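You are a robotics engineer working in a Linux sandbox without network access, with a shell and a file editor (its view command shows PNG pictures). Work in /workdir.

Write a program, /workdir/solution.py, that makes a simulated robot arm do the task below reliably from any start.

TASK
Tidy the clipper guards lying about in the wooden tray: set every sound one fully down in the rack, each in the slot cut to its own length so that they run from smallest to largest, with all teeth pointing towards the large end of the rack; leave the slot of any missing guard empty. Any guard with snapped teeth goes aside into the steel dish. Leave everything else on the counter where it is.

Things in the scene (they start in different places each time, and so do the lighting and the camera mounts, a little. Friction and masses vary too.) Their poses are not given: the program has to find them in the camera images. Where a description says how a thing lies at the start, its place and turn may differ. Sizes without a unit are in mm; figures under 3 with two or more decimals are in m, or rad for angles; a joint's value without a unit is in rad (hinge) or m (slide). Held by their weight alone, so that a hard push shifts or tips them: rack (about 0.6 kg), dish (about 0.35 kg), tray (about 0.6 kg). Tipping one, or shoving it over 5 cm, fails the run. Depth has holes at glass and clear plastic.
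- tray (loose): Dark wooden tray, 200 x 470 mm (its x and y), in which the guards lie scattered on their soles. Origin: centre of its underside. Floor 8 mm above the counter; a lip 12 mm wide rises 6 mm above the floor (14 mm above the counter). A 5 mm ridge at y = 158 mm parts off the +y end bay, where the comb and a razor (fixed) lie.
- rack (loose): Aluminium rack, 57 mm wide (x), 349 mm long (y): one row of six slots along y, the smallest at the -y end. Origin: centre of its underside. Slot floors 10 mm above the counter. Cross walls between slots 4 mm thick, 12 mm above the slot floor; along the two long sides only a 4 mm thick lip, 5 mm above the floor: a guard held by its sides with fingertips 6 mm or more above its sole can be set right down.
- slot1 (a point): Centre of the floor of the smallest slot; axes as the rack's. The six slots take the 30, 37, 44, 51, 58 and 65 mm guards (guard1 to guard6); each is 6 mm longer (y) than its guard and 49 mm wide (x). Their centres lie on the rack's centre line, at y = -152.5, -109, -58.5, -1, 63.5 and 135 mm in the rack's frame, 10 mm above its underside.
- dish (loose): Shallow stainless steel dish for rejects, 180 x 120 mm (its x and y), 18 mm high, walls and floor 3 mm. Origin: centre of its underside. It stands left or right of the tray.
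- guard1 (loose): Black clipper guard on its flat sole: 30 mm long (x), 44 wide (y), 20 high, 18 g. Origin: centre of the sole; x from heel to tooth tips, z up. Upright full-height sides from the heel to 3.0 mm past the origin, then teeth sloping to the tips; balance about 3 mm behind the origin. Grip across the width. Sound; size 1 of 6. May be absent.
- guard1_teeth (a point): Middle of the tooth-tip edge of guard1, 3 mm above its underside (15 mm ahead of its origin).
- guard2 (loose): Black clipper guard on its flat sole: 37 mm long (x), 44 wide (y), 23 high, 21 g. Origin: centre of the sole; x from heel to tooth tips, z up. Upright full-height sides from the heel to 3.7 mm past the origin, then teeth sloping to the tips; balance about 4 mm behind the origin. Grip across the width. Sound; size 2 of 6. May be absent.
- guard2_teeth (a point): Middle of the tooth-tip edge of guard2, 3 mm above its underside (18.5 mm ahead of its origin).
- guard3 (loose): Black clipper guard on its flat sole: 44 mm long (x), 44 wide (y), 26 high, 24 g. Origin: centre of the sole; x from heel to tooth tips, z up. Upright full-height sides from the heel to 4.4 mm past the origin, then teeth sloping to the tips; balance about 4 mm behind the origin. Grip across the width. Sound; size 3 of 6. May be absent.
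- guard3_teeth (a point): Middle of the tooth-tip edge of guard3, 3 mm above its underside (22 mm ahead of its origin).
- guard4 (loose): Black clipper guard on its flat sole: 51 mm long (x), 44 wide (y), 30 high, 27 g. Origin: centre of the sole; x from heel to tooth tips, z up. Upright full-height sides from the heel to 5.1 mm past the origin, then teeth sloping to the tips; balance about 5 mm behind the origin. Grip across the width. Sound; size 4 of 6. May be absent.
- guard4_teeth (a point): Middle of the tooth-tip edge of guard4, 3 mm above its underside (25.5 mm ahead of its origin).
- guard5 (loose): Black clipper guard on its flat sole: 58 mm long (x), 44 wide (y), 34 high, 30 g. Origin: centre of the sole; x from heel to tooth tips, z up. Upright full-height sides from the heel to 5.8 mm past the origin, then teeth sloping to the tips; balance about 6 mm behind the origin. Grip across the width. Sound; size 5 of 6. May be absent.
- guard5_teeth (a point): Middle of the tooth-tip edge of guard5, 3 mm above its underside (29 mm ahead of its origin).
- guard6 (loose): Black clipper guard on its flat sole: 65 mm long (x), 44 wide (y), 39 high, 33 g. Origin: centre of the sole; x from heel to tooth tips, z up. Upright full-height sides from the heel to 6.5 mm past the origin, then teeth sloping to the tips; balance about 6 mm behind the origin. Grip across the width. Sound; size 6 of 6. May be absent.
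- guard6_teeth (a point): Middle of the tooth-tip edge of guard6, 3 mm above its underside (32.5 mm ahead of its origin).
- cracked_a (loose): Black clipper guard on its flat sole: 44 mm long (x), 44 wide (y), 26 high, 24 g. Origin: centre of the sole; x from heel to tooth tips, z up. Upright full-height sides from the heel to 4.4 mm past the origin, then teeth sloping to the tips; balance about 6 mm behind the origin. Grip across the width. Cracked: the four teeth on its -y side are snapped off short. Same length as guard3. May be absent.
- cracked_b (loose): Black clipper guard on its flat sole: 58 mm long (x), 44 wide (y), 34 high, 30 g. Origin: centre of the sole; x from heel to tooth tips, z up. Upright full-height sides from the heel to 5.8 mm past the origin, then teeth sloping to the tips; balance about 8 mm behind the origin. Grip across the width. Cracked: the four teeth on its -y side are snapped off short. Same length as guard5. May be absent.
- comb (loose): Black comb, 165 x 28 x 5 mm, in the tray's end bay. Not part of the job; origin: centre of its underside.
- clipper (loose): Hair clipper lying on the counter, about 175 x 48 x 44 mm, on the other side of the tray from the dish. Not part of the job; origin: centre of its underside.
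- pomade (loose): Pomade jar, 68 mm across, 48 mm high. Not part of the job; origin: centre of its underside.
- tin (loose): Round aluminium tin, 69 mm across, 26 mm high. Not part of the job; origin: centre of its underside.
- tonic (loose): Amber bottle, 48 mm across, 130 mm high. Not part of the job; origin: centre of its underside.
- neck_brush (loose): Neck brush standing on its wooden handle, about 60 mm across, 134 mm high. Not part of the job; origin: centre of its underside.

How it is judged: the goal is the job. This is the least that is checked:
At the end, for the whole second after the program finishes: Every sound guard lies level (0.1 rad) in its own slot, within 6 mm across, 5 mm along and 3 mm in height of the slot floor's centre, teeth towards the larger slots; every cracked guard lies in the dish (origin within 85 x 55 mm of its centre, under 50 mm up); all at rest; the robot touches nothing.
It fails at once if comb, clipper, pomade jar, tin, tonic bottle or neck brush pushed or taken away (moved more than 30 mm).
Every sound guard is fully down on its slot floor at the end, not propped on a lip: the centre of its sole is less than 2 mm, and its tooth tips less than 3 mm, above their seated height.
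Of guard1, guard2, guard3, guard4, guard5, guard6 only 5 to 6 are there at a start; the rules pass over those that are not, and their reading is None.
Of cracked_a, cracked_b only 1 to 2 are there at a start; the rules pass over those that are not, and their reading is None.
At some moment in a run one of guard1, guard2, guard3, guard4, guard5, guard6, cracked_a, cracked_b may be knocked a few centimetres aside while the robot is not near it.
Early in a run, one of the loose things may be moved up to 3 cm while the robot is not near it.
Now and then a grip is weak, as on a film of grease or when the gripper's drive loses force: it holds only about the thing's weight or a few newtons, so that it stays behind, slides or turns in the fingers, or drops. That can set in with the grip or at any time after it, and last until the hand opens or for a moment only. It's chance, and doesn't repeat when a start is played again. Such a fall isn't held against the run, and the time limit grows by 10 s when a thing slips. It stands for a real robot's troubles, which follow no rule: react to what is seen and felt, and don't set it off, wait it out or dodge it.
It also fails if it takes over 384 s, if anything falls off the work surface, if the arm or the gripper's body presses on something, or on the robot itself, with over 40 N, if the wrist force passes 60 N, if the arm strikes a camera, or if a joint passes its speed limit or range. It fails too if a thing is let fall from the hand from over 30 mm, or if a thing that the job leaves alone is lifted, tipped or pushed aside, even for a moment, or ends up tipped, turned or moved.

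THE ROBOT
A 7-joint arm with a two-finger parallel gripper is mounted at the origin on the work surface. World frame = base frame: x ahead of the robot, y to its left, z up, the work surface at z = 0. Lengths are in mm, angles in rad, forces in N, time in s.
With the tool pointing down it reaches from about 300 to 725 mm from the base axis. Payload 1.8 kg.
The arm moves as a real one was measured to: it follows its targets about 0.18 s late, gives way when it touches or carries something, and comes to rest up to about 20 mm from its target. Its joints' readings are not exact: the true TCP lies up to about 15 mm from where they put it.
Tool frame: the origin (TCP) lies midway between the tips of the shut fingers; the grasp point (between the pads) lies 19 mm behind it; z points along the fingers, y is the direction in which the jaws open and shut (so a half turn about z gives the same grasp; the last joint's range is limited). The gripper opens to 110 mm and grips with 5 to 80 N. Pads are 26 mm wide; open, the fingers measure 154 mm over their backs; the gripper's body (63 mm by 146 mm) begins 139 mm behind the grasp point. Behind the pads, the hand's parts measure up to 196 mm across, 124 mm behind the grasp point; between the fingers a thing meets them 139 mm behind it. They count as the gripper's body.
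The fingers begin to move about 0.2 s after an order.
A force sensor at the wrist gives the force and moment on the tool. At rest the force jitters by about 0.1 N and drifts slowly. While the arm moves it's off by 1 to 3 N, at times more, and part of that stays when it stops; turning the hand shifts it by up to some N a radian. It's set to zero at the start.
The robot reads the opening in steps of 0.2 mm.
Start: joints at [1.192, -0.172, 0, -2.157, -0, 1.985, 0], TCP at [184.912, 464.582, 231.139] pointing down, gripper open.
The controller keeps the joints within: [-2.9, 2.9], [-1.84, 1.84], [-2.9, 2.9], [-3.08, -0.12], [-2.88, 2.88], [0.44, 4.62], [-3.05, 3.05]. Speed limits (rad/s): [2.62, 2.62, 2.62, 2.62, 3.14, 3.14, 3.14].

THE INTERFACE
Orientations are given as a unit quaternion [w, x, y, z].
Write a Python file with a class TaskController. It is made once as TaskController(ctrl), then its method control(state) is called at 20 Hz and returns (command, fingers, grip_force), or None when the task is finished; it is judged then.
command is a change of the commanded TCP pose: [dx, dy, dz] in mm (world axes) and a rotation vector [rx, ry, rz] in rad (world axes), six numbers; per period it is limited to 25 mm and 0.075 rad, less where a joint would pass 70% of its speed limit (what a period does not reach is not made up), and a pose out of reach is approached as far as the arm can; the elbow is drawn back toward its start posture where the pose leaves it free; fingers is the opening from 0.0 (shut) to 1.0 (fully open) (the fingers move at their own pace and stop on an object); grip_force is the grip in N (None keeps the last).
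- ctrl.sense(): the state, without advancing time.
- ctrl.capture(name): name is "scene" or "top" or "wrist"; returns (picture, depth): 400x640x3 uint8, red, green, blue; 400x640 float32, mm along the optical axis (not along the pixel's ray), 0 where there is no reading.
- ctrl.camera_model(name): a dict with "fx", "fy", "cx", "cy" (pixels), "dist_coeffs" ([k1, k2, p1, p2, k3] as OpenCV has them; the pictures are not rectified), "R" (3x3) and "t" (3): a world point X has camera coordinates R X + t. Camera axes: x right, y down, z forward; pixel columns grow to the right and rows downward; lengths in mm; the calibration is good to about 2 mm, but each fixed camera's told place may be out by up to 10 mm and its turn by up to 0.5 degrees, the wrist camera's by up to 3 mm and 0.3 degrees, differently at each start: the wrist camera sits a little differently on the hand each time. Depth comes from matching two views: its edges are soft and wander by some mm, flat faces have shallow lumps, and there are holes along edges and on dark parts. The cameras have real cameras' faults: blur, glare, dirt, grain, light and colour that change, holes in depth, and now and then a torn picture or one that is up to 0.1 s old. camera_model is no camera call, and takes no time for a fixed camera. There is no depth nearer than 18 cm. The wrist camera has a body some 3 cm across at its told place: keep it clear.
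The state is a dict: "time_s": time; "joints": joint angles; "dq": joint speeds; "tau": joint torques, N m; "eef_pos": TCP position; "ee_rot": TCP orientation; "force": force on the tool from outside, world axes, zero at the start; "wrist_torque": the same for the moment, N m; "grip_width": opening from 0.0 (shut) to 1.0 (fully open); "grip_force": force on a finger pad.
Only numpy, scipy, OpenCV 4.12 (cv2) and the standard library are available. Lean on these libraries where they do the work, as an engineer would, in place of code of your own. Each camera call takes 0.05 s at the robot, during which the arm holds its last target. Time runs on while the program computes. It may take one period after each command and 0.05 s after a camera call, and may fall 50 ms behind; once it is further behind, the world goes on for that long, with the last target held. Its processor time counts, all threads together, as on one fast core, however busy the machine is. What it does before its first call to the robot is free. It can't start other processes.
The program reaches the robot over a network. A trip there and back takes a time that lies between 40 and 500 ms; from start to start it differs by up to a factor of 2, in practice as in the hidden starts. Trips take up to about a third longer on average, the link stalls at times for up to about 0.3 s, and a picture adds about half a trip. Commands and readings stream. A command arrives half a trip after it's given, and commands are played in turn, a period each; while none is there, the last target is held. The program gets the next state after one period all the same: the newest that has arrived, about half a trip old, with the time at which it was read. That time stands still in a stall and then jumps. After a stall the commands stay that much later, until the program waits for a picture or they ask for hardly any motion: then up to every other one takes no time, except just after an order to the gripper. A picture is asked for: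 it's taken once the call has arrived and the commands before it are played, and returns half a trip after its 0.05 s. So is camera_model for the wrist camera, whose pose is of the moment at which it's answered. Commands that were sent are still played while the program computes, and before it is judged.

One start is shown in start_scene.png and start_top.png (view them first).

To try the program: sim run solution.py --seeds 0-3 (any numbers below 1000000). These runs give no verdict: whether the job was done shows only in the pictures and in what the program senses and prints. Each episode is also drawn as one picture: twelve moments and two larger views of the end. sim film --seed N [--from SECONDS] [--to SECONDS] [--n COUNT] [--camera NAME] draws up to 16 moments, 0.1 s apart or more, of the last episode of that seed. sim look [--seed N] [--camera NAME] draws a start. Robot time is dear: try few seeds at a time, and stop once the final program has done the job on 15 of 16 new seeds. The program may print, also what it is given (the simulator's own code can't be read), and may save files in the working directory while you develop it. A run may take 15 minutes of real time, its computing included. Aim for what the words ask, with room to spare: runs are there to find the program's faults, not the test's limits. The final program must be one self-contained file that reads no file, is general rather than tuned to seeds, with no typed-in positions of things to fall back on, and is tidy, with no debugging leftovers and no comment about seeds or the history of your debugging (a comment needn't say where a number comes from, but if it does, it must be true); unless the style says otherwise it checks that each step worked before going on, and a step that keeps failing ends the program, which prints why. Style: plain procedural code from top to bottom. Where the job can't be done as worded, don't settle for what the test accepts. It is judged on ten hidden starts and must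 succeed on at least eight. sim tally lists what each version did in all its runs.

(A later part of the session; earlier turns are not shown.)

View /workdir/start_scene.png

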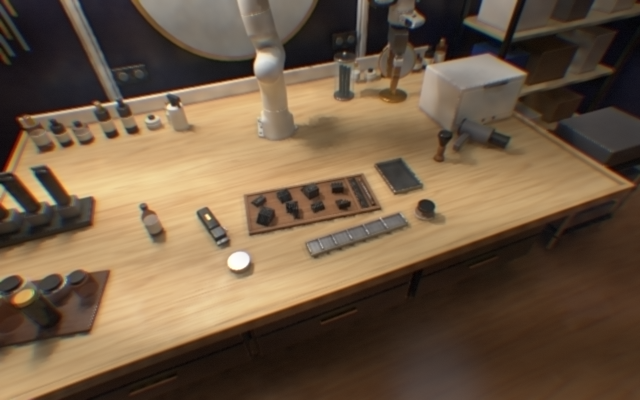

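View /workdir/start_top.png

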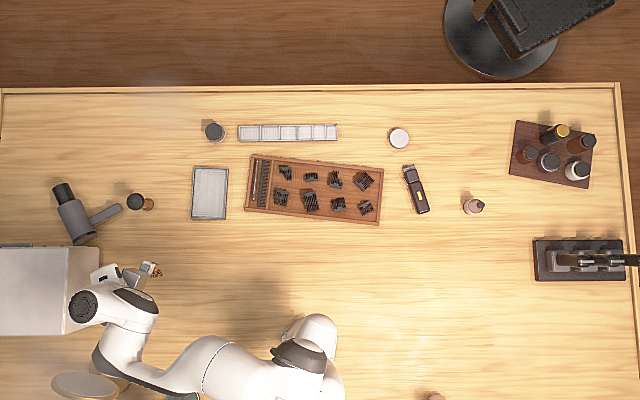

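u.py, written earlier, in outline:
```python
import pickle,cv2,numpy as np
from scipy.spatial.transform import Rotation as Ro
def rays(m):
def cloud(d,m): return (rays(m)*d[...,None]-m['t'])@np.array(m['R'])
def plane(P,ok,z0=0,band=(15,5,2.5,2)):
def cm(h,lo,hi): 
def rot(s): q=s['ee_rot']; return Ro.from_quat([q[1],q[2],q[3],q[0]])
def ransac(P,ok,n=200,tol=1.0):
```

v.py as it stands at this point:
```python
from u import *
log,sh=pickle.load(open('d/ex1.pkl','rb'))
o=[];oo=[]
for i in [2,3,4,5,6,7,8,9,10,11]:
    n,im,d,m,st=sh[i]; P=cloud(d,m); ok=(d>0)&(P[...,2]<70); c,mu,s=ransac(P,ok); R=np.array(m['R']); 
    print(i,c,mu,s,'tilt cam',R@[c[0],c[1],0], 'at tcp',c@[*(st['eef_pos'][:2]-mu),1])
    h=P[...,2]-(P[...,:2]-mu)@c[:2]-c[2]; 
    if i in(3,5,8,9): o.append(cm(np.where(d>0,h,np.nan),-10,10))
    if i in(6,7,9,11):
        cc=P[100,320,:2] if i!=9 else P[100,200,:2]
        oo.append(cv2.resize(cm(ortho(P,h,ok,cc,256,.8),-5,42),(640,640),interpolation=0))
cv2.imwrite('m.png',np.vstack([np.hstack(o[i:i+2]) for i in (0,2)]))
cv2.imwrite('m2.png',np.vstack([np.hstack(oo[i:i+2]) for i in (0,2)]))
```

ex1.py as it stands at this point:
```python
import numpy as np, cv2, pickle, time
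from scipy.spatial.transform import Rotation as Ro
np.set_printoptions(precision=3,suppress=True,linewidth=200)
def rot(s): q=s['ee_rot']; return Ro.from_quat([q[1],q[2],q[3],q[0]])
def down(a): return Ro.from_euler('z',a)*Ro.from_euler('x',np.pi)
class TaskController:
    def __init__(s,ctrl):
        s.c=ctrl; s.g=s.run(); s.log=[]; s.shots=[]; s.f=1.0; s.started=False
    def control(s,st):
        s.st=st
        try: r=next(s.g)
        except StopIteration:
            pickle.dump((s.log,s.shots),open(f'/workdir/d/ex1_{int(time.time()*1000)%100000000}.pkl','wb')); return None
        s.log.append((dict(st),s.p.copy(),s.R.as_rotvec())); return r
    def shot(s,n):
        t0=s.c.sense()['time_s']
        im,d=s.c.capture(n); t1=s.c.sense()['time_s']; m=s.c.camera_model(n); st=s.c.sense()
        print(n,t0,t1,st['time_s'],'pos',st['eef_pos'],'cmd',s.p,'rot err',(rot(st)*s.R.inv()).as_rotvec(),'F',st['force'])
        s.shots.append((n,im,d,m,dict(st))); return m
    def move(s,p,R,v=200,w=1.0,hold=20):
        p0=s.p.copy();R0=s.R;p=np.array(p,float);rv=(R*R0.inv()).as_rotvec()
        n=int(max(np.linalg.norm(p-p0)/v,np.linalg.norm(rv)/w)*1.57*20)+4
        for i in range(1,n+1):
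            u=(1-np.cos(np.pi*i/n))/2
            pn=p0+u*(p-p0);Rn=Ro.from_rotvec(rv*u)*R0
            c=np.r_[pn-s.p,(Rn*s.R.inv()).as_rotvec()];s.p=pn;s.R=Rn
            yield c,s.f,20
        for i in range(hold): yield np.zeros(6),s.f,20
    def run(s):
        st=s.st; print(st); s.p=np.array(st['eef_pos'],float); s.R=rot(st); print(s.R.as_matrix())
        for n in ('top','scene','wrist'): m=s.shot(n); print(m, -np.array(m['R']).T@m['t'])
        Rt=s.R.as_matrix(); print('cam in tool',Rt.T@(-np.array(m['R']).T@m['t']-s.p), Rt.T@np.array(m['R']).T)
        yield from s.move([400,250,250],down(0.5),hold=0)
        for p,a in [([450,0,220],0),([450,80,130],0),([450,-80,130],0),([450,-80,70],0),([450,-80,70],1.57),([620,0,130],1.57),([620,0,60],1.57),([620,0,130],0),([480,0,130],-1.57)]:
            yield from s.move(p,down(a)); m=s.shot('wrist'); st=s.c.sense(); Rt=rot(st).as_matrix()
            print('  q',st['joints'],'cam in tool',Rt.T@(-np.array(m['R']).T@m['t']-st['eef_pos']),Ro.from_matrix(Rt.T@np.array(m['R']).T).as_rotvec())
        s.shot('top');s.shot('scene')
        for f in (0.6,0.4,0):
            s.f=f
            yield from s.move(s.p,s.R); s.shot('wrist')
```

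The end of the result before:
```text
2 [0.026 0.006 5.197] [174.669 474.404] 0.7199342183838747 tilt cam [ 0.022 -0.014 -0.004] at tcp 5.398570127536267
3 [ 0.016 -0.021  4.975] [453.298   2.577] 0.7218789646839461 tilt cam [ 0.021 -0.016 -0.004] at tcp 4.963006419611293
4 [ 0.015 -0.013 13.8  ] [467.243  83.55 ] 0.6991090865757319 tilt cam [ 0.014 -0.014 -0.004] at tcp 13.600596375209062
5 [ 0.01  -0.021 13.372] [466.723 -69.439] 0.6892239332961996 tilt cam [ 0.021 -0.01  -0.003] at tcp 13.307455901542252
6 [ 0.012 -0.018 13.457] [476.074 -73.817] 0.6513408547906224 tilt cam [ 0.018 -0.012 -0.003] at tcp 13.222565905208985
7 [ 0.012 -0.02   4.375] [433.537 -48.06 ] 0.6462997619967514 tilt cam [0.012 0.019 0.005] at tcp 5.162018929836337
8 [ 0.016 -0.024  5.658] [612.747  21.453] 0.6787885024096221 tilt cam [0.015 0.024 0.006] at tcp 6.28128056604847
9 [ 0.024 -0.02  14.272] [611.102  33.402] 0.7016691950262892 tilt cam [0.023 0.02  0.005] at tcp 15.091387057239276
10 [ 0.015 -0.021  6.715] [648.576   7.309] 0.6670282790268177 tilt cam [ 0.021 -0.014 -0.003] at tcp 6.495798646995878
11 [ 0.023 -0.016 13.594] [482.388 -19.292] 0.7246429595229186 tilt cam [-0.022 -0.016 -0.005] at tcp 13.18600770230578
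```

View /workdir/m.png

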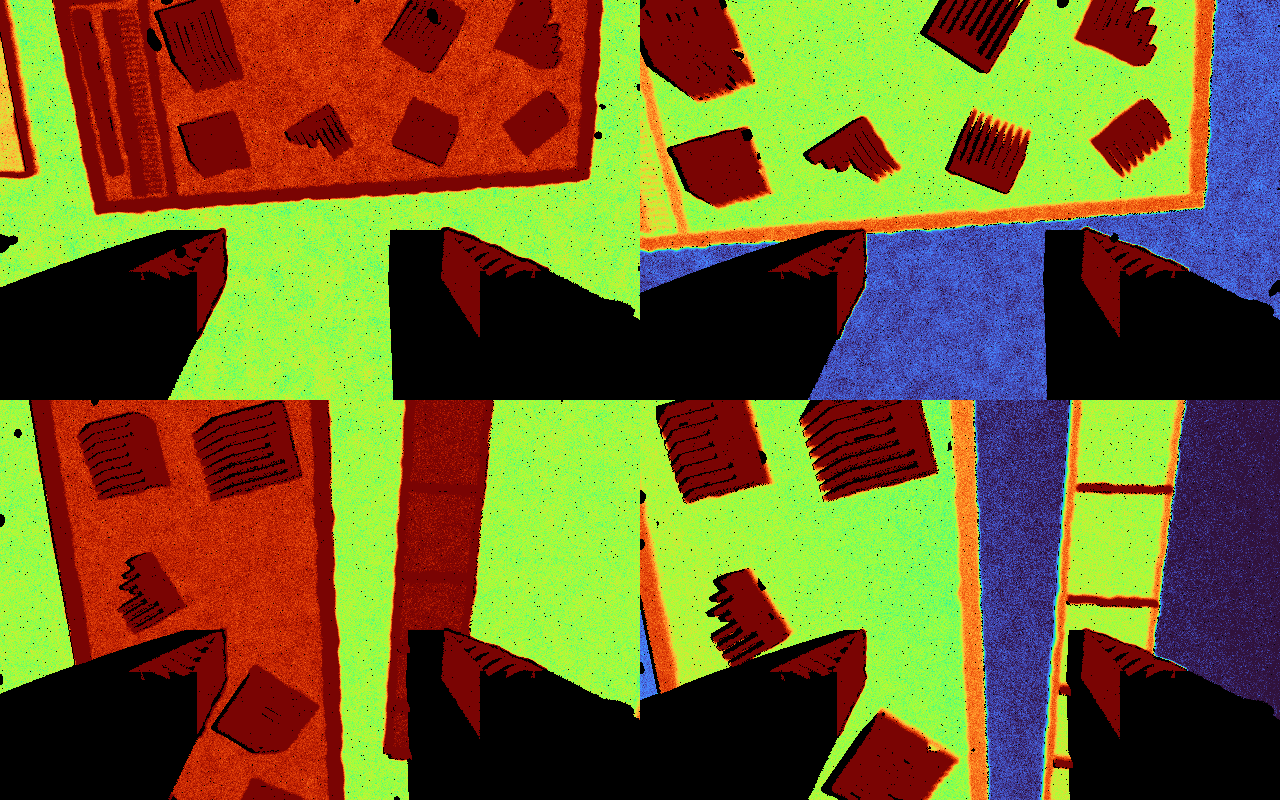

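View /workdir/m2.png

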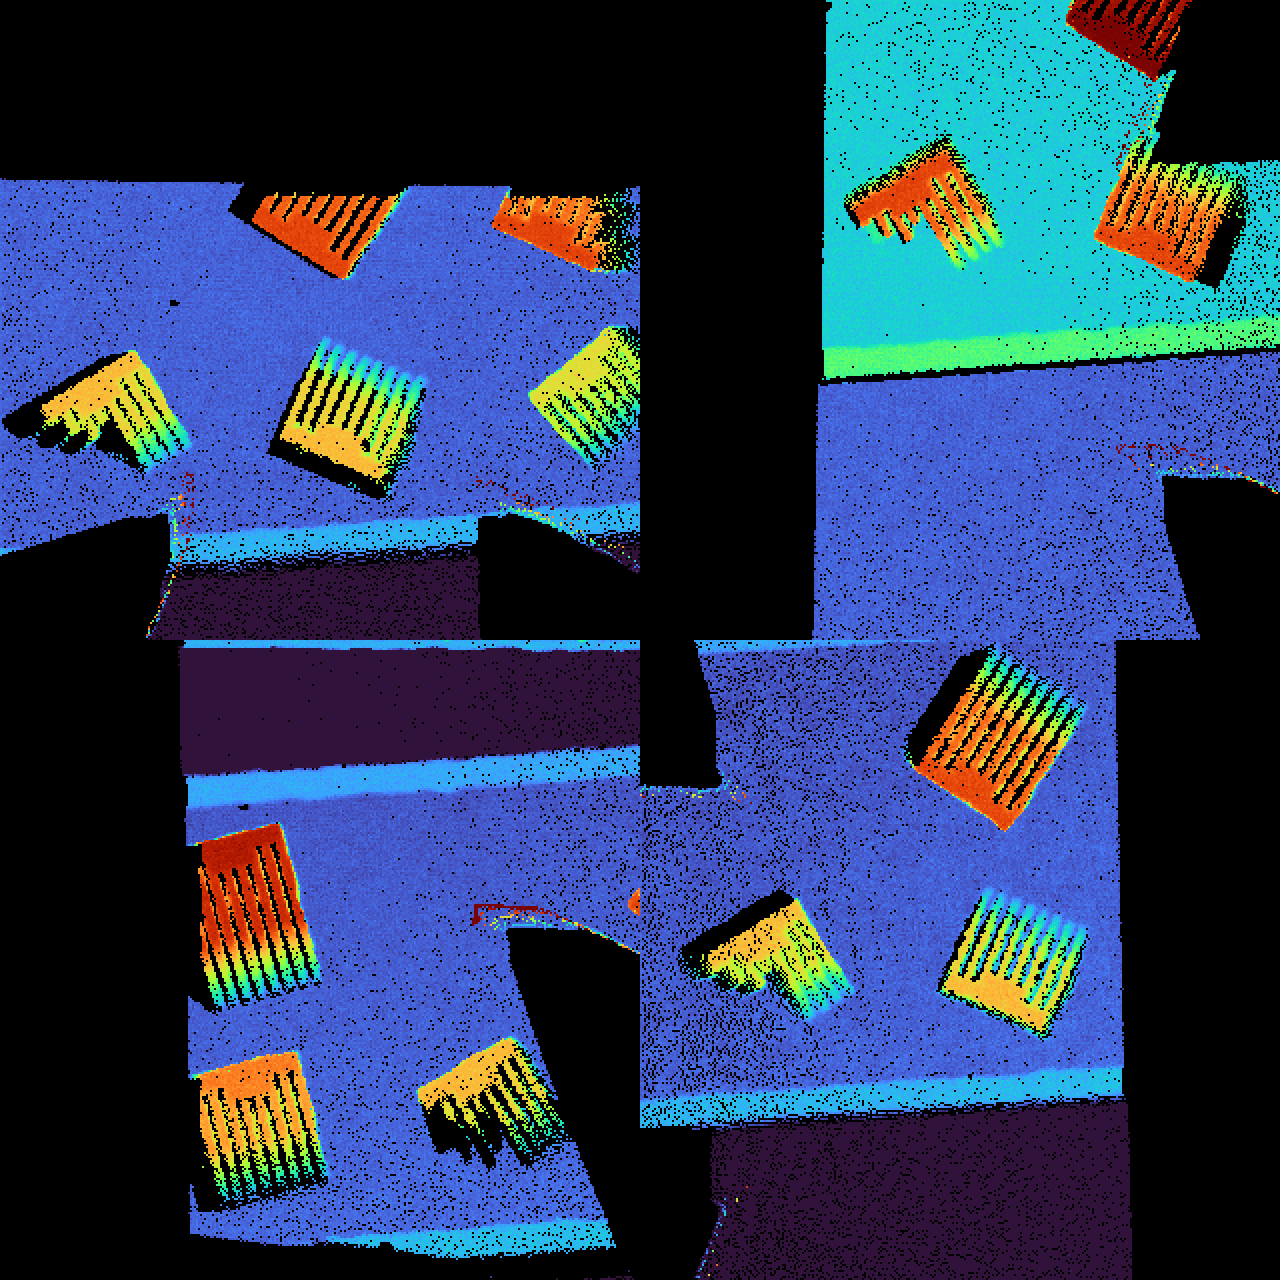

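```bash
cd /workdir; cat > ex2.py <<'E'
exec(open('/workdir/ex1.py').read().replace("ex1_","ex2_").replace("print(n,t0","0 and print(n,t0"))
def run(s):
    st=s.st; s.p=np.array(st['eef_pos'],float); s.R=rot(st)
    m=s.shot('wrist'); Rt=s.R.as_matrix(); print('cam in tool',Rt.T@(-np.array(m['R']).T@m['t']-s.p), Ro.from_matrix(Rt.T@np.array(m['R']).T).as_rotvec(),m['fx'],m['cx'],m['cy'],s.c.sense()['time_s'])
    for y in (400,200,0,-200,-440):
        yield from s.move([540,y,310],down(1.57),v=350,hold=10); s.shot('wrist')
    for p,a in [([520,-130,130],1.57),([520,0,130],1.57),([520,60,80],0),([520,-60,80],0),([680,-60,70],1.57),([680,60,70],-1.57),([680,0,70],-1.57)]:
        yield from s.move(p,down(a),v=300,w=1.3,hold=12); s.shot('wrist')
    print('steps at',len(s.log))
    for ax in range(3):
        for d in (2,2,2,-2,-2,-2):
            c=np.zeros(6);c[ax]=d;s.p=s.p+c[:3]; yield c,s.f,20
            for i in range(15): yield np.zeros(6),s.f,20
            print(ax,d,s.st['eef_pos']-[680,0,70],(rot(s.st)*s.R.inv()).as_rotvec())
    yield from s.move([310,0,90],down(0),v=300,w=1.3,hold=0)
    yield from s.move([310,0,35],down(0),hold=20); s.shot('wrist')
    f0=s.st['force'].copy(); print('touch at',len(s.log))
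    while s.st['force'][2]-f0[2]<6 and s.p[2]>-25:
        s.p=s.p+[0,0,-.5]; yield np.array([0,0,-.5,0,0,0]),s.f,20
    for i in range(15): yield np.zeros(6),s.f,20
    s.shot('wrist')
    for st,p,r in s.log[-45::2]: print(round(p[2],1),st['eef_pos'],st['force']-f0)
    yield from s.move([310,0,35],down(0),hold=5)
TaskController.run=run
E
for s in 2 3 6; do sim run ex2.py --seeds $s > d/ex2_$s.txt; mv d/ex2_*.pkl d/e2_$s.pkl; done; cat d/ex2_2.txt; grep -h "cam in" d/ex2_*.txt; tail -n 16 d/ex2_3.txt d/ex2_6.txt
```

```text
seed 2: ran (66.96 s, 0.11 s of it while the program computed)
  peaks (forces smoothed over 0.04 s; joint_speed as a share of its limit): {'wrist_N': 14.21, 'joint_speed': 0.41}
  printed:
    cam in tool [  81.715   -9.03  -222.515] [-0.195 -0.194  1.563] 462.7 318.3 201.79 0.7917
    steps at 504
    0 2 [-0.789  2.934 -4.869] [-0.    -0.005 -0.003]
    0 2 [ 0.877  2.871 -3.798] [ 0.001 -0.007  0.005]
    0 2 [ 2.365  2.939 -2.607] [ 0.002 -0.009  0.011]
    0 -2 [ 2.315  2.778 -2.816] [ 0.003 -0.009  0.015]
    0 -2 [ 2.224  2.735 -2.972] [ 0.003 -0.008  0.016]
    0 -2 [ 2.174  2.683 -3.066] [ 0.003 -0.008  0.016]
    1 2 [ 2.121  4.768 -3.127] [ 0.003 -0.008  0.016]
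    1 2 [ 2.084  6.802 -3.162] [ 0.004 -0.008  0.016]
    1 2 [ 2.044  8.675 -3.19 ] [ 0.004 -0.008  0.016]
    1 -2 [ 2.058  6.854 -3.201] [ 0.003 -0.008  0.014]
    1 -2 [ 2.071  4.923 -3.202] [ 0.003 -0.008  0.012]
    1 -2 [ 2.086  2.81  -3.194] [ 0.002 -0.008  0.009]
    2 2 [ 2.088  2.787 -3.193] [ 0.002 -0.008  0.009]
    2 2 [ 2.077  2.861 -3.211] [ 0.002 -0.008  0.009]
    2 2 [ 1.974  2.906 -2.635] [ 0.002 -0.008  0.01 ]
    2 -2 [ 1.98   2.853 -2.491] [ 0.002 -0.008  0.01 ]
    2 -2 [ 1.975  2.822 -2.5  ] [ 0.002 -0.008  0.01 ]
    2 -2 [ 1.972  2.799 -2.502] [ 0.002 -0.008  0.01 ]
    touch at 866
    3.5 [308.122   1.557  14.281] [-0.191 -0.016  0.126]
    2.5 [308.152   1.556  13.038] [-0.171  0.132  0.108]
    1.5 [308.159   1.559  12.288] [-0.577  0.058 -0.104]
    0.5 [308.19    1.554  11.215] [-0.056  0.064  0.116]
    -0.5 [308.207   1.552  10.131] [-0.226  0.068 -0.102]
    -1.5 [308.223   1.551   9.133] [-0.222  0.286  0.129]
    -2.5 [308.253   1.552   8.143] [-0.429  0.119  0.131]
    -3.5 [308.271   1.542   7.144] [-0.334  0.238 -0.017]
    -4.5 [308.29    1.545   6.145] [-0.168  0.056  0.02 ]
    -5.5 [308.32    1.543   5.154] [-0.02   0.091 -0.357]
    -6.5 [308.337   1.537   4.323] [-0.144  0.322 -0.044]
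    -7.5 [308.379   1.535   3.174] [-0.555  0.129  1.062]
    -8.5 [308.529   1.547   2.798] [-1.472  0.353  4.215]
    -9.5 [308.541   1.547   2.799] [-1.513  0.423  4.25 ]
    -10.5 [308.592   1.539   2.723] [-1.856  0.263  4.866]
    -11.0 [308.632   1.546   2.596] [-2.424  0.312  6.127]
    -11.0 [308.697   1.542   2.459] [-2.658  0.436  7.774]
    -11.0 [308.736   1.541   2.357] [-3.267  0.497  8.905]
    -11.0 [308.776   1.54    2.247] [-3.883  0.65  10.317]
    -11.0 [308.789   1.542   2.192] [-4.069  0.736 11.068]
    -11.0 [308.811   1.543   2.088] [-4.901  0.951 12.791]
    -11.0 [308.824   1.55    2.056] [-4.953  0.939 13.232]
    -11.0 [308.824   1.554   2.057] [-4.987  0.933 13.407]
seed 2 drawn, picture: /workdir/pics/film_2_2.png
1 run
    cam in tool [  81.715   -9.03  -222.515] [-0.195 -0.194  1.563] 462.7 318.3 201.79 0.7917
    cam in tool [  81.714   -9.046 -222.518] [-0.195 -0.194  1.563] 462.7 318.3 201.79 0.6333
    cam in tool [  81.714   -9.051 -222.513] [-0.195 -0.194  1.563] 462.7 318.3 201.79 0.75
==> d/ex2_3.txt <==
    -5.0 [308.327   1.549   4.738] [-0.106  0.08  -0.112]
    -6.0 [308.306   1.54    3.835] [-0.061  0.384 -0.275]
    -7.0 [308.376   1.546   3.074] [-0.741 -0.016  1.918]
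    -8.0 [308.435   1.541   2.934] [-1.107  0.249  3.045]
    -9.0 [308.468   1.549   2.908] [-1.255  0.192  3.272]
    -10.0 [308.536   1.544   2.713] [-1.732  0.309  5.089]
    -10.5 [308.592   1.545   2.595] [-2.395  0.14   6.15 ]
    -10.5 [308.639   1.542   2.487] [-2.98   0.213  7.219]
    -10.5 [308.677   1.543   2.39 ] [-3.206  0.244  8.598]
    -10.5 [308.712   1.546   2.273] [-3.511  0.34   9.944]
    -10.5 [308.748   1.55    2.167] [-4.435  0.453 11.474]
    -10.5 [308.768   1.554   2.096] [-4.752  0.615 12.735]
    -10.5 [308.771   1.556   2.096] [-4.628  0.71  12.793]
    -10.5 [308.762   1.552   2.09 ] [-4.681  0.487 12.708]
seed 3 drawn, picture: /workdir/pics/film_3_3.png
1 run

==> d/ex2_6.txt <==
    -5.5 [308.304   1.552   4.981] [-0.263  0.012 -0.004]
    -6.5 [308.324   1.544   4.154] [-0.093 -0.129 -0.054]
    -7.5 [308.434   1.549   2.991] [-0.608  0.186  2.622]
    -8.5 [308.521   1.549   2.791] [-1.488  0.042  4.369]
    -9.5 [308.548   1.55    2.796] [-1.692  0.017  4.289]
    -10.5 [308.586   1.543   2.695] [-2.087  0.158  4.918]
    -11.0 [308.648   1.549   2.529] [-2.444  0.178  6.5  ]
    -11.0 [308.682   1.545   2.445] [-2.699  0.557  7.483]
    -11.0 [308.727   1.544   2.314] [-3.452  0.535  9.113]
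    -11.0 [308.754   1.553   2.212] [-4.226  0.263 10.495]
    -11.0 [308.786   1.554   2.131] [-4.545  0.449 11.925]
    -11.0 [308.813   1.554   2.06 ] [-4.829  0.621 13.004]
    -11.0 [308.812   1.558   2.055] [-4.93   0.554 13.236]
    -11.0 [308.817   1.559   2.06 ] [-4.957  0.605 13.176]
seed 6 drawn, picture: /workdir/pics/film_4_6.png
1 run
```

```bash
cd /workdir; cat >> u.py <<'E'
DH=[(0,333,0),(0,0,-1),(0,316,1),(82.5,0,1),(-82.5,384,-1),(0,0,1),(88,0,1)]
def fk(q):
    T=np.eye(4);Z=[];O=[]
    for (a,d,al),th in zip(DH,q):
        A=np.eye(4);A[:3,:3]=Ro.from_euler('XZ',[al*np.pi/2,th]).as_matrix();A[:3,3]=[a,-al*d,d*(al==0)]
        T=T@A;Z.append(T[:3,2]);O.append(T[:3,3])
    return T,np.array(Z),np.array(O)
def jac(q,p):
    T,Z,O=fk(q); return np.vstack([np.cross(Z,p-O).T,Z.T])
def plot(series,name,h=160,w=1500):
    o=[]
    for lab,ys in series:
        im=np.full((h,w,3),255,np.uint8); ys=np.atleast_2d(ys); m=np.abs(ys).max()+1e-9
        cv2.line(im,(0,h//2),(w,h//2),(200,200,200))
        for y,c in zip(ys,[(255,0,0),(0,150,0),(0,0,255),(0,0,0)]):
            cv2.polylines(im,[np.c_[np.linspace(0,w-1,len(y)),h/2-y/m*(h/2-3)].astype(np.int32)],False,c)
        cv2.putText(im,f'{lab} max {m:.4f}',(5,14),0,.5,(0,0,0)); im[-1]=0; o.append(im)
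    cv2.imwrite(name,np.vstack(o))
E
cat > v.py <<'E'
from u import *
for s in (2,3,6):
  log,sh=pickle.load(open(f'd/e2_{s}.pkl','rb'))
  for k in (0,400):
    st=log[k][0]; T,Z,O=fk(st['joints']); print(T[:3,:3].T@(st['eef_pos']-T[:3,3]),Ro.from_matrix(T[:3,:3].T@rot(st).as_matrix()).as_rotvec())
  for i in (0,3,8,13,14):
    n,im,d,m,st=sh[i]; P=cloud(d,m); ok=(d>0)&(P[...,2]<70); c,mu,sd=ransac(P,ok); print(s,i,c[:2],'at tcp',c@[*(st['eef_pos'][:2]-mu),1],st['eef_pos'][2])
  n,im,d,m,st=sh[3];  D=np.array([x[2] for x in sh[:8]]); D[D==0]=np.nan
  T=rot(st).inv().apply(cloud(d,m).reshape(-1,3)-st['eef_pos']).reshape(400,640,3)
  for sg in (-1,1):
    k=(d>0)&(d<260)&(T[...,1]*sg>0); Q=T[k]; vv,uu=np.nonzero(k)
    f=Q[(abs(Q[:,0])<7)&(Q[:,2]>-30)&(Q[:,2]<-12)&(abs(Q[:,1])<60)]; g=Q[(Q[:,0]>5)&(Q[:,2]>-25)&(Q[:,2]<-12)&(abs(Q[:,1])>59)&(abs(Q[:,1])<63)]
    print('  finger',sg,'y',np.median(f[:,1]),'x',np.median(g[:,0]),'top',vv.min(),uu[vv.argmin()])
log,sh=pickle.load(open(f'd/e2_2.pkl','rb'))
E=[];V=[]
for k in range(len(log)):
    st=log[k][0]; p,r=log[max(k-9,0)][1:]; J=jac(st['joints'],st['eef_pos'])
    e=np.r_[p-st['eef_pos'],(Ro.from_rotvec(r)*rot(st).inv()).as_rotvec()]
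    E.append(np.linalg.pinv(J)@e); V.append(st['dq'])
E=np.array(E);V=np.array(V)
plot([(f'j{i+1}',[np.clip(E[:,i],-.03,.03),np.clip(V[:,i],-.03,.03)]) for i in range(7)],'m.png')
o=[]
for s in (2,3,6):
  log,sh=pickle.load(open(f'd/e2_{s}.pkl','rb')); n,im,d,m,st=sh[3]
  o.append(np.hstack([cv2.resize(x[215:315,170:500],None,fx=2.3,fy=2.3,interpolation=0) for x in (im[...,::-1],cm(np.where(d>0,d,np.nan),180,260))]))
cv2.imwrite('m2.png',np.vstack(o))
E
python3 v.py
```

View /workdir/m.png

View /workdir/m2.png

```text
[  0.   -0.  348.3] [ 0. -0. -0.]
[  0.    0.  348.3] [-0.  0.  0.]
2 0 [0.029 0.005] at tcp 3.77704158214712 229.63973688727702
2 3 [ 0.018 -0.025] at tcp 3.406668251324021 307.33617207931104
2 8 [ 0.018 -0.02 ] at tcp 4.0810348416487585 81.48551843835536
2 13 [ 0.015 -0.015] at tcp 3.0277019724642957 34.71040005933778
2 14 [ 0.015 -0.012] at tcp 2.9854728906312826 2.055531582028581
  finger -1 y -54.17163138842703 x 9.597899562368461 top 231 226
  finger 1 y 56.48762686755257 x 9.698216851946048 top 233 450
[ -0.   -0.  348.3] [ 0.  0. -0.]
[  0.    0.  348.3] [-0.  0.  0.]
3 0 [0.025 0.005] at tcp 6.9915101393674846 229.63730075674604
3 3 [ 0.014 -0.026] at tcp 7.071360856332935 307.3165034956776
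3 8 [ 0.016 -0.016] at tcp 6.811336217738915 81.42147006275168
3 13 [ 0.014 -0.01 ] at tcp 5.54638444742667 34.70410475866053
3 14 [ 0.014 -0.008] at tcp 5.384517828902095 2.099840049048625
  finger -1 y -54.31472931976139 x 11.938546698008363 top 230 219
  finger 1 y 55.21645982672618 x 11.862288555399381 top 229 450
[  0.   -0.  348.3] [ 0.  0. -0.]
[  0.    0.  348.3] [-0.  0.  0.]
6 0 [0.025 0.005] at tcp 7.50887635237565 229.633557041027
6 3 [ 0.015 -0.026] at tcp 7.4904485031481585 307.3638952716134
6 8 [ 0.016 -0.016] at tcp 7.423891302292874 81.48365109867059
6 13 [ 0.013 -0.011] at tcp 6.253705946787991 34.69983689659772
6 14 [ 0.013 -0.008] at tcp 6.138733102507169 2.0601014746191164
  finger -1 y -53.66309751999169 x 11.733572764137186 top 231 223
  finger 1 y 56.536425096461926 x 11.107061734983512 top 229 453
```

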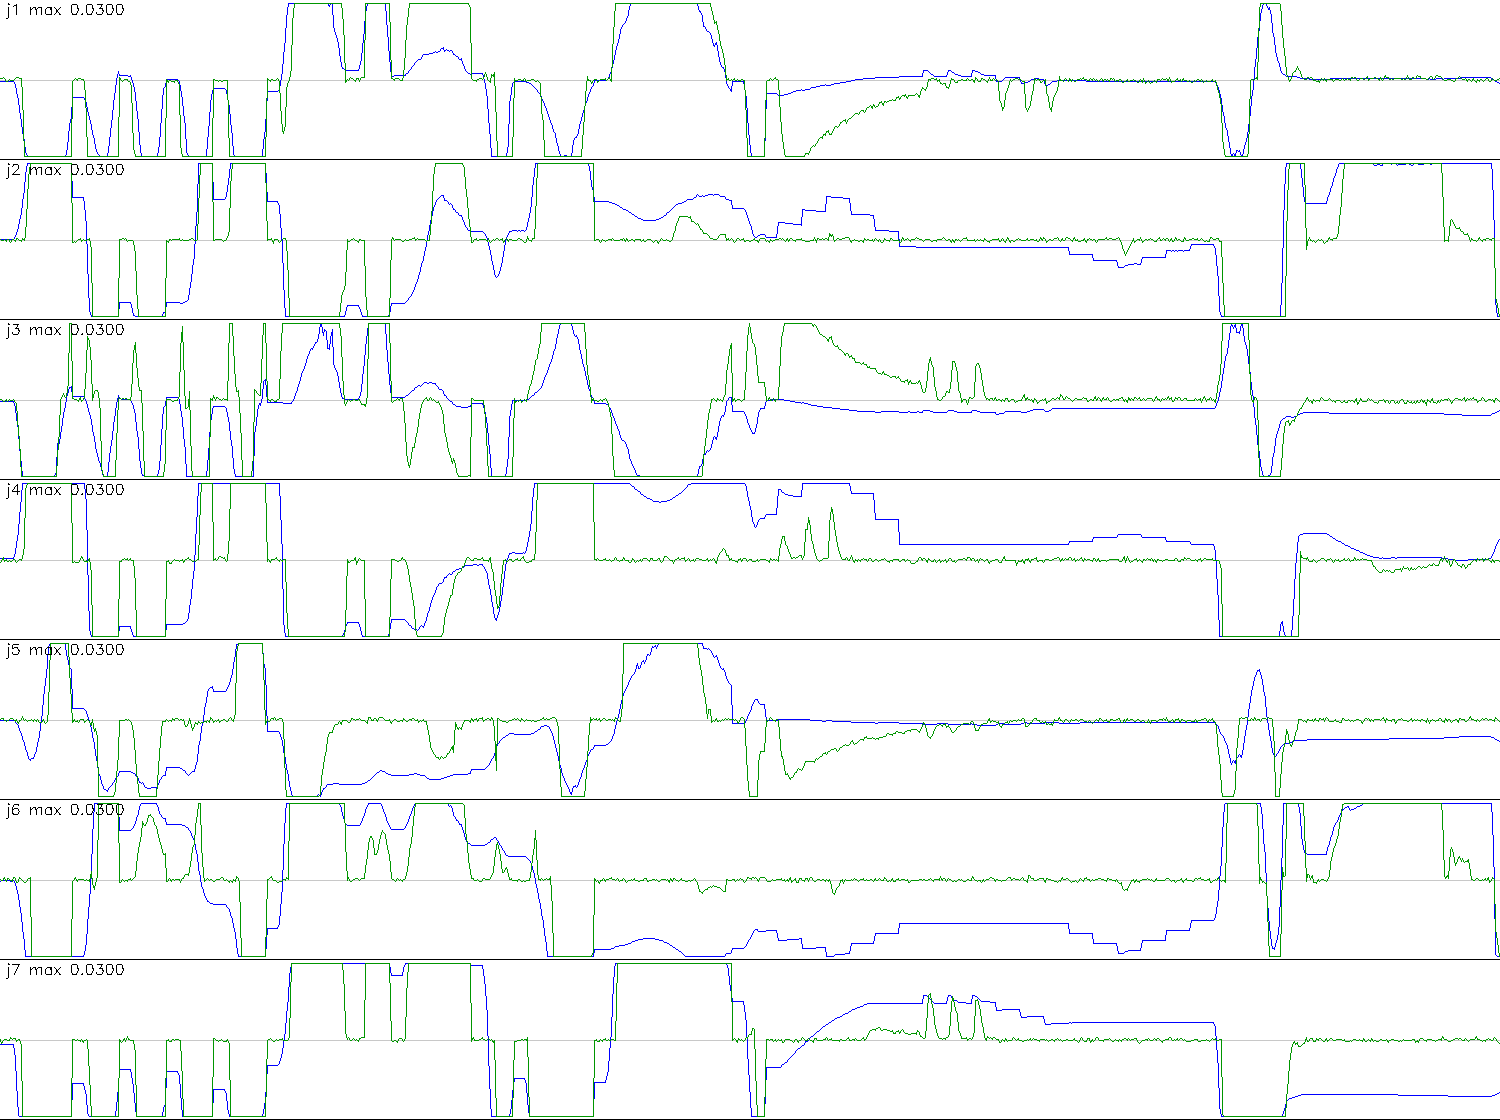

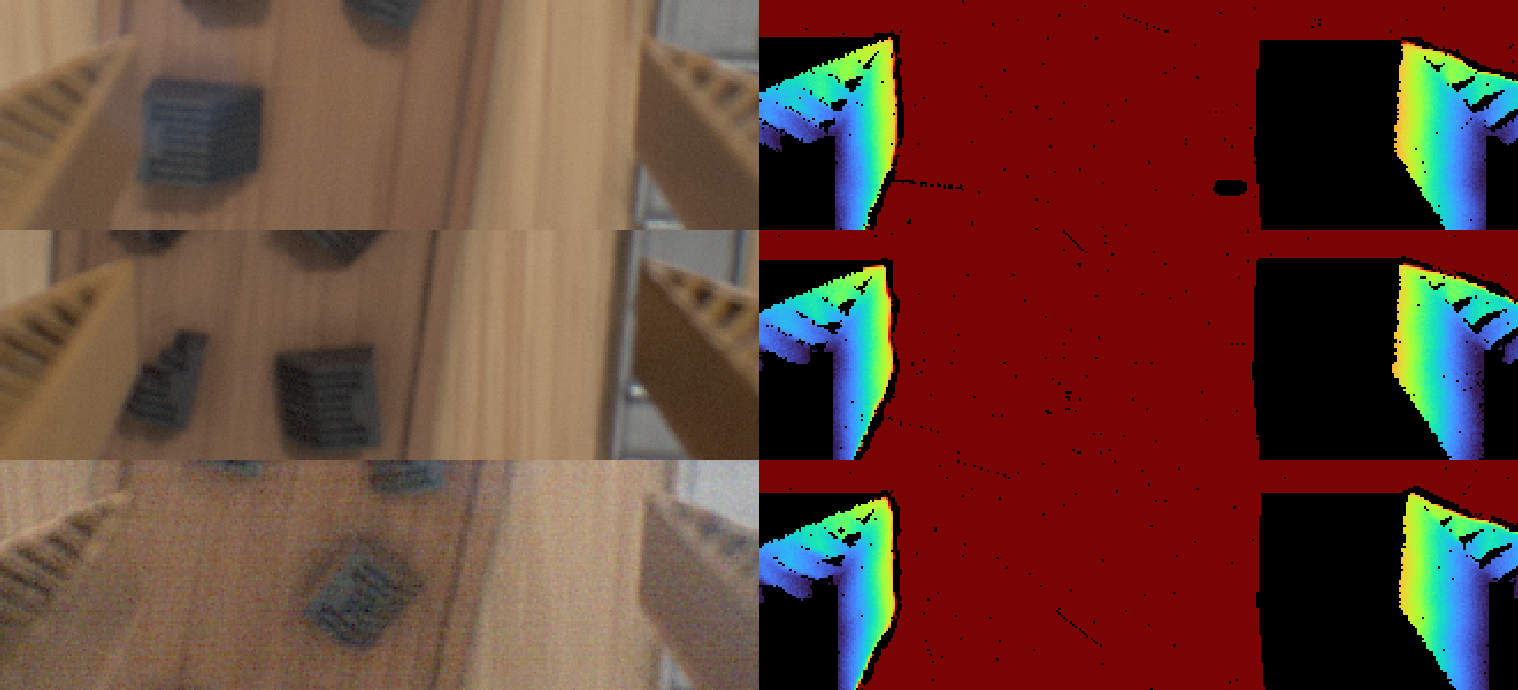

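```bash
cd /workdir; cat > v.py <<'E'
from u import *
for s in (2,3):
  log,sh=pickle.load(open(f'd/e2_{s}.pkl','rb'))
  for k in list(range(503,503+16*19,16))+[865,900]:
    st=log[k][0]; p,r=log[k][1:]; J=jac(st['joints'],st['eef_pos']); J[:3]/=1000
    e=np.r_[(p-st['eef_pos'])/1000,(Ro.from_rotvec(r)*rot(st).inv()).as_rotvec()]
    print(k,np.round(e*1000,1),np.round(np.linalg.pinv(J)@e*1000,1),np.round(np.mean([l[0]['tau'] for l in log[k-2:k+1]],0),2),np.round(st['joints'][[1,3,5]],4))
E
python3 v.py
```

```text
503 [  1.3 -21.9   4.    3.5   6.2  15.5] [-32.2   2.3  -3.3  16.    6.  -20.2 -52.7] [ -1.38 -49.49  -1.73  25.51   0.03   2.14  -0.5 ] [ 0.521 -1.668  2.187]
519 [ 2.9 -3.   4.9  0.4  4.5  3.8] [ -5.5   6.5  -0.3  25.3   0.3 -23.3  -8.2] [ -1.34 -49.78  -0.75  25.99  -0.04   2.25   0.  ] [ 0.521 -1.666  2.187]
535 [ 3.2 -2.9  3.9 -1.2  6.9 -4.8] [ -3.1  11.4  -2.   30.9  -0.2 -26.6   1.5] [ -1.26 -49.4   -0.24  26.04  -0.01   2.1    0.25] [ 0.521 -1.662  2.187]
551 [  3.7  -2.9   2.7  -2.3   9.1 -11. ] [ -1.4  16.5  -3.4  36.5  -0.6 -29.2   8.3] [ -1.27 -48.96   0.13  26.06  -0.02   2.01   0.38] [ 0.521 -1.657  2.187]
567 [  1.7  -2.8   2.8  -2.8   8.8 -15.1] [  0.2   9.9  -4.3  25.9  -1.  -24.9  12.9] [ -1.26 -49.26   0.38  25.7   -0.01   2.06   0.47] [ 0.522 -1.657  2.186]
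583 [ -0.2  -2.7   3.   -2.9   8.4 -16.2] [  0.9   3.5  -4.7  15.9  -1.1 -20.9  14.2] [ -1.28 -49.48   0.55  25.3   -0.02   2.06   0.52] [ 0.522 -1.657  2.186]
599 [ -2.2  -2.7   3.1  -2.8   8.2 -16.1] [  1.2  -2.7  -4.7   6.   -1.2 -17.   14.1] [ -1.27 -49.69   0.68  24.81  -0.03   2.09   0.52] [ 0.522 -1.657  2.186]
615 [ -2.1  -2.4   3.1  -3.3   8.1 -16. ] [  1.8  -2.8  -4.7   6.   -1.6 -16.9  14.8] [ -1.25 -49.69   0.69  24.86  -0.03   2.12   0.49] [ 0.522 -1.657  2.186]
631 [ -2.1  -2.4   3.2  -3.6   8.  -15.9] [  2.   -2.8  -4.8   6.   -1.9 -16.9  15. ] [ -1.21 -49.7    0.74  24.88  -0.02   2.11   0.52] [ 0.522 -1.657  2.186]
647 [ -2.   -2.5   3.2  -3.9   7.9 -15.9] [  2.1  -2.9  -4.9   6.1  -2.2 -16.9  15.2] [ -1.15 -49.74   0.8   24.87  -0.01   2.11   0.54] [ 0.522 -1.657  2.186]
663 [ -2.1  -3.    3.2  -3.4   7.9 -14. ] [  0.8  -2.9  -4.5   6.   -1.7 -16.9  11.9] [ -1.16 -49.73   0.82  24.87  -0.06   2.12   0.44] [ 0.522 -1.657  2.186]
679 [ -2.1  -3.2   3.2  -2.8   7.9 -11.9] [ -0.1  -2.9  -4.1   6.   -1.3 -16.8   9.1] [ -1.2  -49.7    0.88  24.86   0.01   2.14   0.38] [ 0.522 -1.657  2.186]
695 [-2.1 -2.8  3.2 -2.3  7.9 -9. ] [ -0.4  -3.   -3.3   5.9  -1.1 -16.8   6.5] [ -1.14 -49.74   0.93  24.88  -0.01   2.09   0.31] [ 0.522 -1.657  2.186]
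711 [-2.1 -2.8  5.2 -2.3  7.9 -9.1] [ -0.4  -5.5  -3.3   7.3  -1.2 -20.8   6.6] [ -1.21 -50.35   0.92  25.28  -0.01   2.07   0.31] [ 0.522 -1.657  2.186]
727 [-2.1 -2.8  7.2 -2.2  7.9 -9.3] [ -0.4  -8.   -3.4   8.7  -1.2 -24.7   6.8] [ -1.26 -50.97   0.92  25.66  -0.02   2.06   0.31] [ 0.522 -1.657  2.186]
743 [-2.  -2.9  8.8 -2.1  7.8 -9.5] [ -0.5  -9.8  -3.5  10.1  -1.1 -27.7   6.9] [ -1.29 -51.39   0.93  25.99  -0.01   2.     0.33] [ 0.521 -1.657  2.185]
759 [-2.  -2.9  6.5 -2.1  7.9 -9.6] [ -0.5  -6.8  -3.4   8.7  -1.  -23.4   6.9] [ -1.28 -50.71   0.93  25.55   0.     2.06   0.34] [ 0.52  -1.657  2.185]
775 [-2.  -2.8  4.5 -2.1  7.9 -9.6] [ -0.4  -4.3  -3.4   7.4  -0.9 -19.5   6.9] [ -1.27 -50.08   0.94  25.16  -0.01   2.09   0.35] [ 0.52  -1.657  2.185]
791 [-2.  -2.8  2.5 -2.1  7.9 -9.7] [ -0.5  -1.8  -3.3   6.   -0.8 -15.6   6.9] [ -1.3  -49.48   0.96  24.76  -0.03   2.1    0.35] [ 0.52  -1.657  2.185]
865 [ 5.5 -1.7  0.3 -2.3 -6.  23.2] [  0.4  14.2  -5.   10.2  -7.8  10.  -21.1] [  0.6  -11.68  -0.67  21.1   -0.34   3.12  -0.48] [-0.464 -3.001  2.531]
900 [  2.5  -1.6 -10.6  -2.1  -1.7  23.3] [  0.7  48.   -5.5  -0.5  -7.5  50.1 -21.4] [  0.6  -11.49  -0.68  19.47  -0.4    3.15  -0.49] [-0.432 -3.001  2.567]
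503 [ 1.1  4.2  4.3  3.6  5.4 24.7] [ -1.8   2.3   6.4  17.7  -0.3 -20.4 -19.4] [  1.89 -49.68   0.96  25.73   0.03   2.17  -0.48] [ 0.521 -1.668  2.187]
519 [ 2.8 -2.9  4.9  0.3  4.6  3. ] [ -5.2   6.4  -0.4  25.    0.3 -23.2  -7.3] [ -1.29 -49.81  -0.71  26.02  -0.03   2.24   0.02] [ 0.521 -1.666  2.187]
535 [ 3.1 -2.9  3.8 -1.3  7.2 -5.2] [ -2.9  11.3  -2.1  30.5  -0.2 -26.5   2. ] [ -1.26 -49.39  -0.18  26.    -0.05   2.11   0.21] [ 0.521 -1.661  2.187]
551 [  3.6  -2.9   2.6  -2.3   9.2 -11.2] [ -1.3  16.5  -3.4  36.2  -0.6 -29.    8.5] [ -1.25 -48.96   0.15  26.05  -0.03   1.99   0.39] [ 0.521 -1.657  2.186]
567 [  1.7  -2.8   2.8  -2.8   8.7 -15.4] [  0.3   9.8  -4.4  25.8  -1.  -24.8  13.2] [ -1.26 -49.27   0.4   25.75  -0.01   2.07   0.48] [ 0.522 -1.657  2.186]
583 [ -0.2  -2.7   3.   -2.9   8.4 -16.2] [  0.9   3.5  -4.7  15.9  -1.1 -20.8  14.2] [ -1.29 -49.49   0.57  25.26   0.01   2.08   0.54] [ 0.522 -1.657  2.186]
599 [ -2.2  -2.7   3.1  -2.8   8.2 -16.1] [  1.2  -2.7  -4.7   5.9  -1.2 -16.9  14.1] [ -1.29 -49.68   0.67  24.81   0.     2.1    0.52] [ 0.522 -1.657  2.186]
615 [ -2.1  -2.9   3.1  -3.4   8.1 -16.1] [  1.3  -2.9  -4.9   5.9  -1.6 -16.9  14.2] [ -1.31 -49.71   0.71  24.81   0.01   2.1    0.5 ] [ 0.522 -1.657  2.186]
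631 [ -2.1  -2.9   3.2  -3.7   8.  -16. ] [  1.5  -2.9  -5.    5.9  -1.9 -16.8  14.5] [ -1.25 -49.69   0.77  24.86   0.01   2.12   0.48] [ 0.522 -1.657  2.186]
647 [ -2.   -2.8   3.2  -4.    7.9 -16. ] [  1.9  -2.9  -5.    6.   -2.2 -16.8  14.8] [ -1.19 -49.69   0.78  24.85  -0.03   2.11   0.49] [ 0.522 -1.657  2.186]
663 [ -2.   -2.9   3.2  -3.3   7.9 -13.8] [  0.9  -2.9  -4.5   6.   -1.7 -16.8  12. ] [ -1.13 -49.72   0.95  24.88  -0.04   2.09   0.43] [ 0.522 -1.657  2.186]
679 [ -2.1  -2.7   3.2  -2.7   7.9 -11.3] [  0.3  -3.   -3.8   5.9  -1.4 -16.8   9.2] [ -1.12 -49.73   0.96  24.86  -0.01   2.11   0.39] [ 0.522 -1.657  2.186]
695 [-2.1 -2.7  3.2 -2.3  7.9 -8.8] [ -0.3  -3.   -3.2   5.9  -1.1 -16.8   6.5] [ -1.1  -49.71   0.98  24.87  -0.02   2.11   0.31] [ 0.522 -1.657  2.186]
711 [-2.1 -2.8  5.2 -2.2  7.9 -9.2] [ -0.4  -5.5  -3.3   7.3  -1.1 -20.7   6.6] [ -1.24 -50.34   0.93  25.25  -0.04   2.08   0.33] [ 0.522 -1.657  2.186]
727 [-2.1 -2.9  7.2 -2.1  7.9 -9.4] [ -0.5  -8.1  -3.4   8.6  -1.1 -24.6   6.8] [ -1.28 -50.97   0.95  25.66  -0.01   2.05   0.34] [ 0.522 -1.657  2.186]
743 [-2.  -2.9  8.5 -2.2  7.9 -9.6] [ -0.5  -9.4  -3.5  10.1  -1.1 -27.4   6.9] [ -1.29 -51.31   0.92  25.95  -0.01   2.04   0.33] [ 0.521 -1.657  2.185]
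759 [-2.  -2.9  6.5 -2.1  7.9 -9.6] [ -0.5  -6.8  -3.4   8.7  -1.  -23.4   6.9] [ -1.28 -50.71   0.96  25.55  -0.01   2.04   0.34] [ 0.52  -1.657  2.185]
775 [-2.  -2.8  4.5 -2.1  7.9 -9.7] [ -0.5  -4.3  -3.4   7.3  -0.9 -19.5   6.9] [ -1.25 -50.09   0.94  25.21  -0.     2.1    0.32] [ 0.52  -1.657  2.185]
791 [-2.  -2.8  2.5 -2.1  7.9 -9.7] [ -0.4  -1.8  -3.3   5.9  -0.8 -15.6   6.9] [ -1.25 -49.5    0.96  24.78  -0.01   2.09   0.34] [ 0.52  -1.657  2.185]
865 [ 5.5 -1.7  0.3 -2.2 -6.  23.1] [  0.3  14.2  -5.1  10.2  -7.8   9.9 -21.1] [  0.61 -11.7   -0.69  21.1   -0.37   3.12  -0.49] [-0.464 -3.001  2.531]
900 [ 2.4 -1.6 -9.6 -2.1 -1.8 23.3] [  0.7  43.9  -5.5  -0.4  -7.4  45.9 -21.4] [  0.61 -11.55  -0.68  19.38  -0.42   3.16  -0.52] [-0.428 -3.001  2.571]
```

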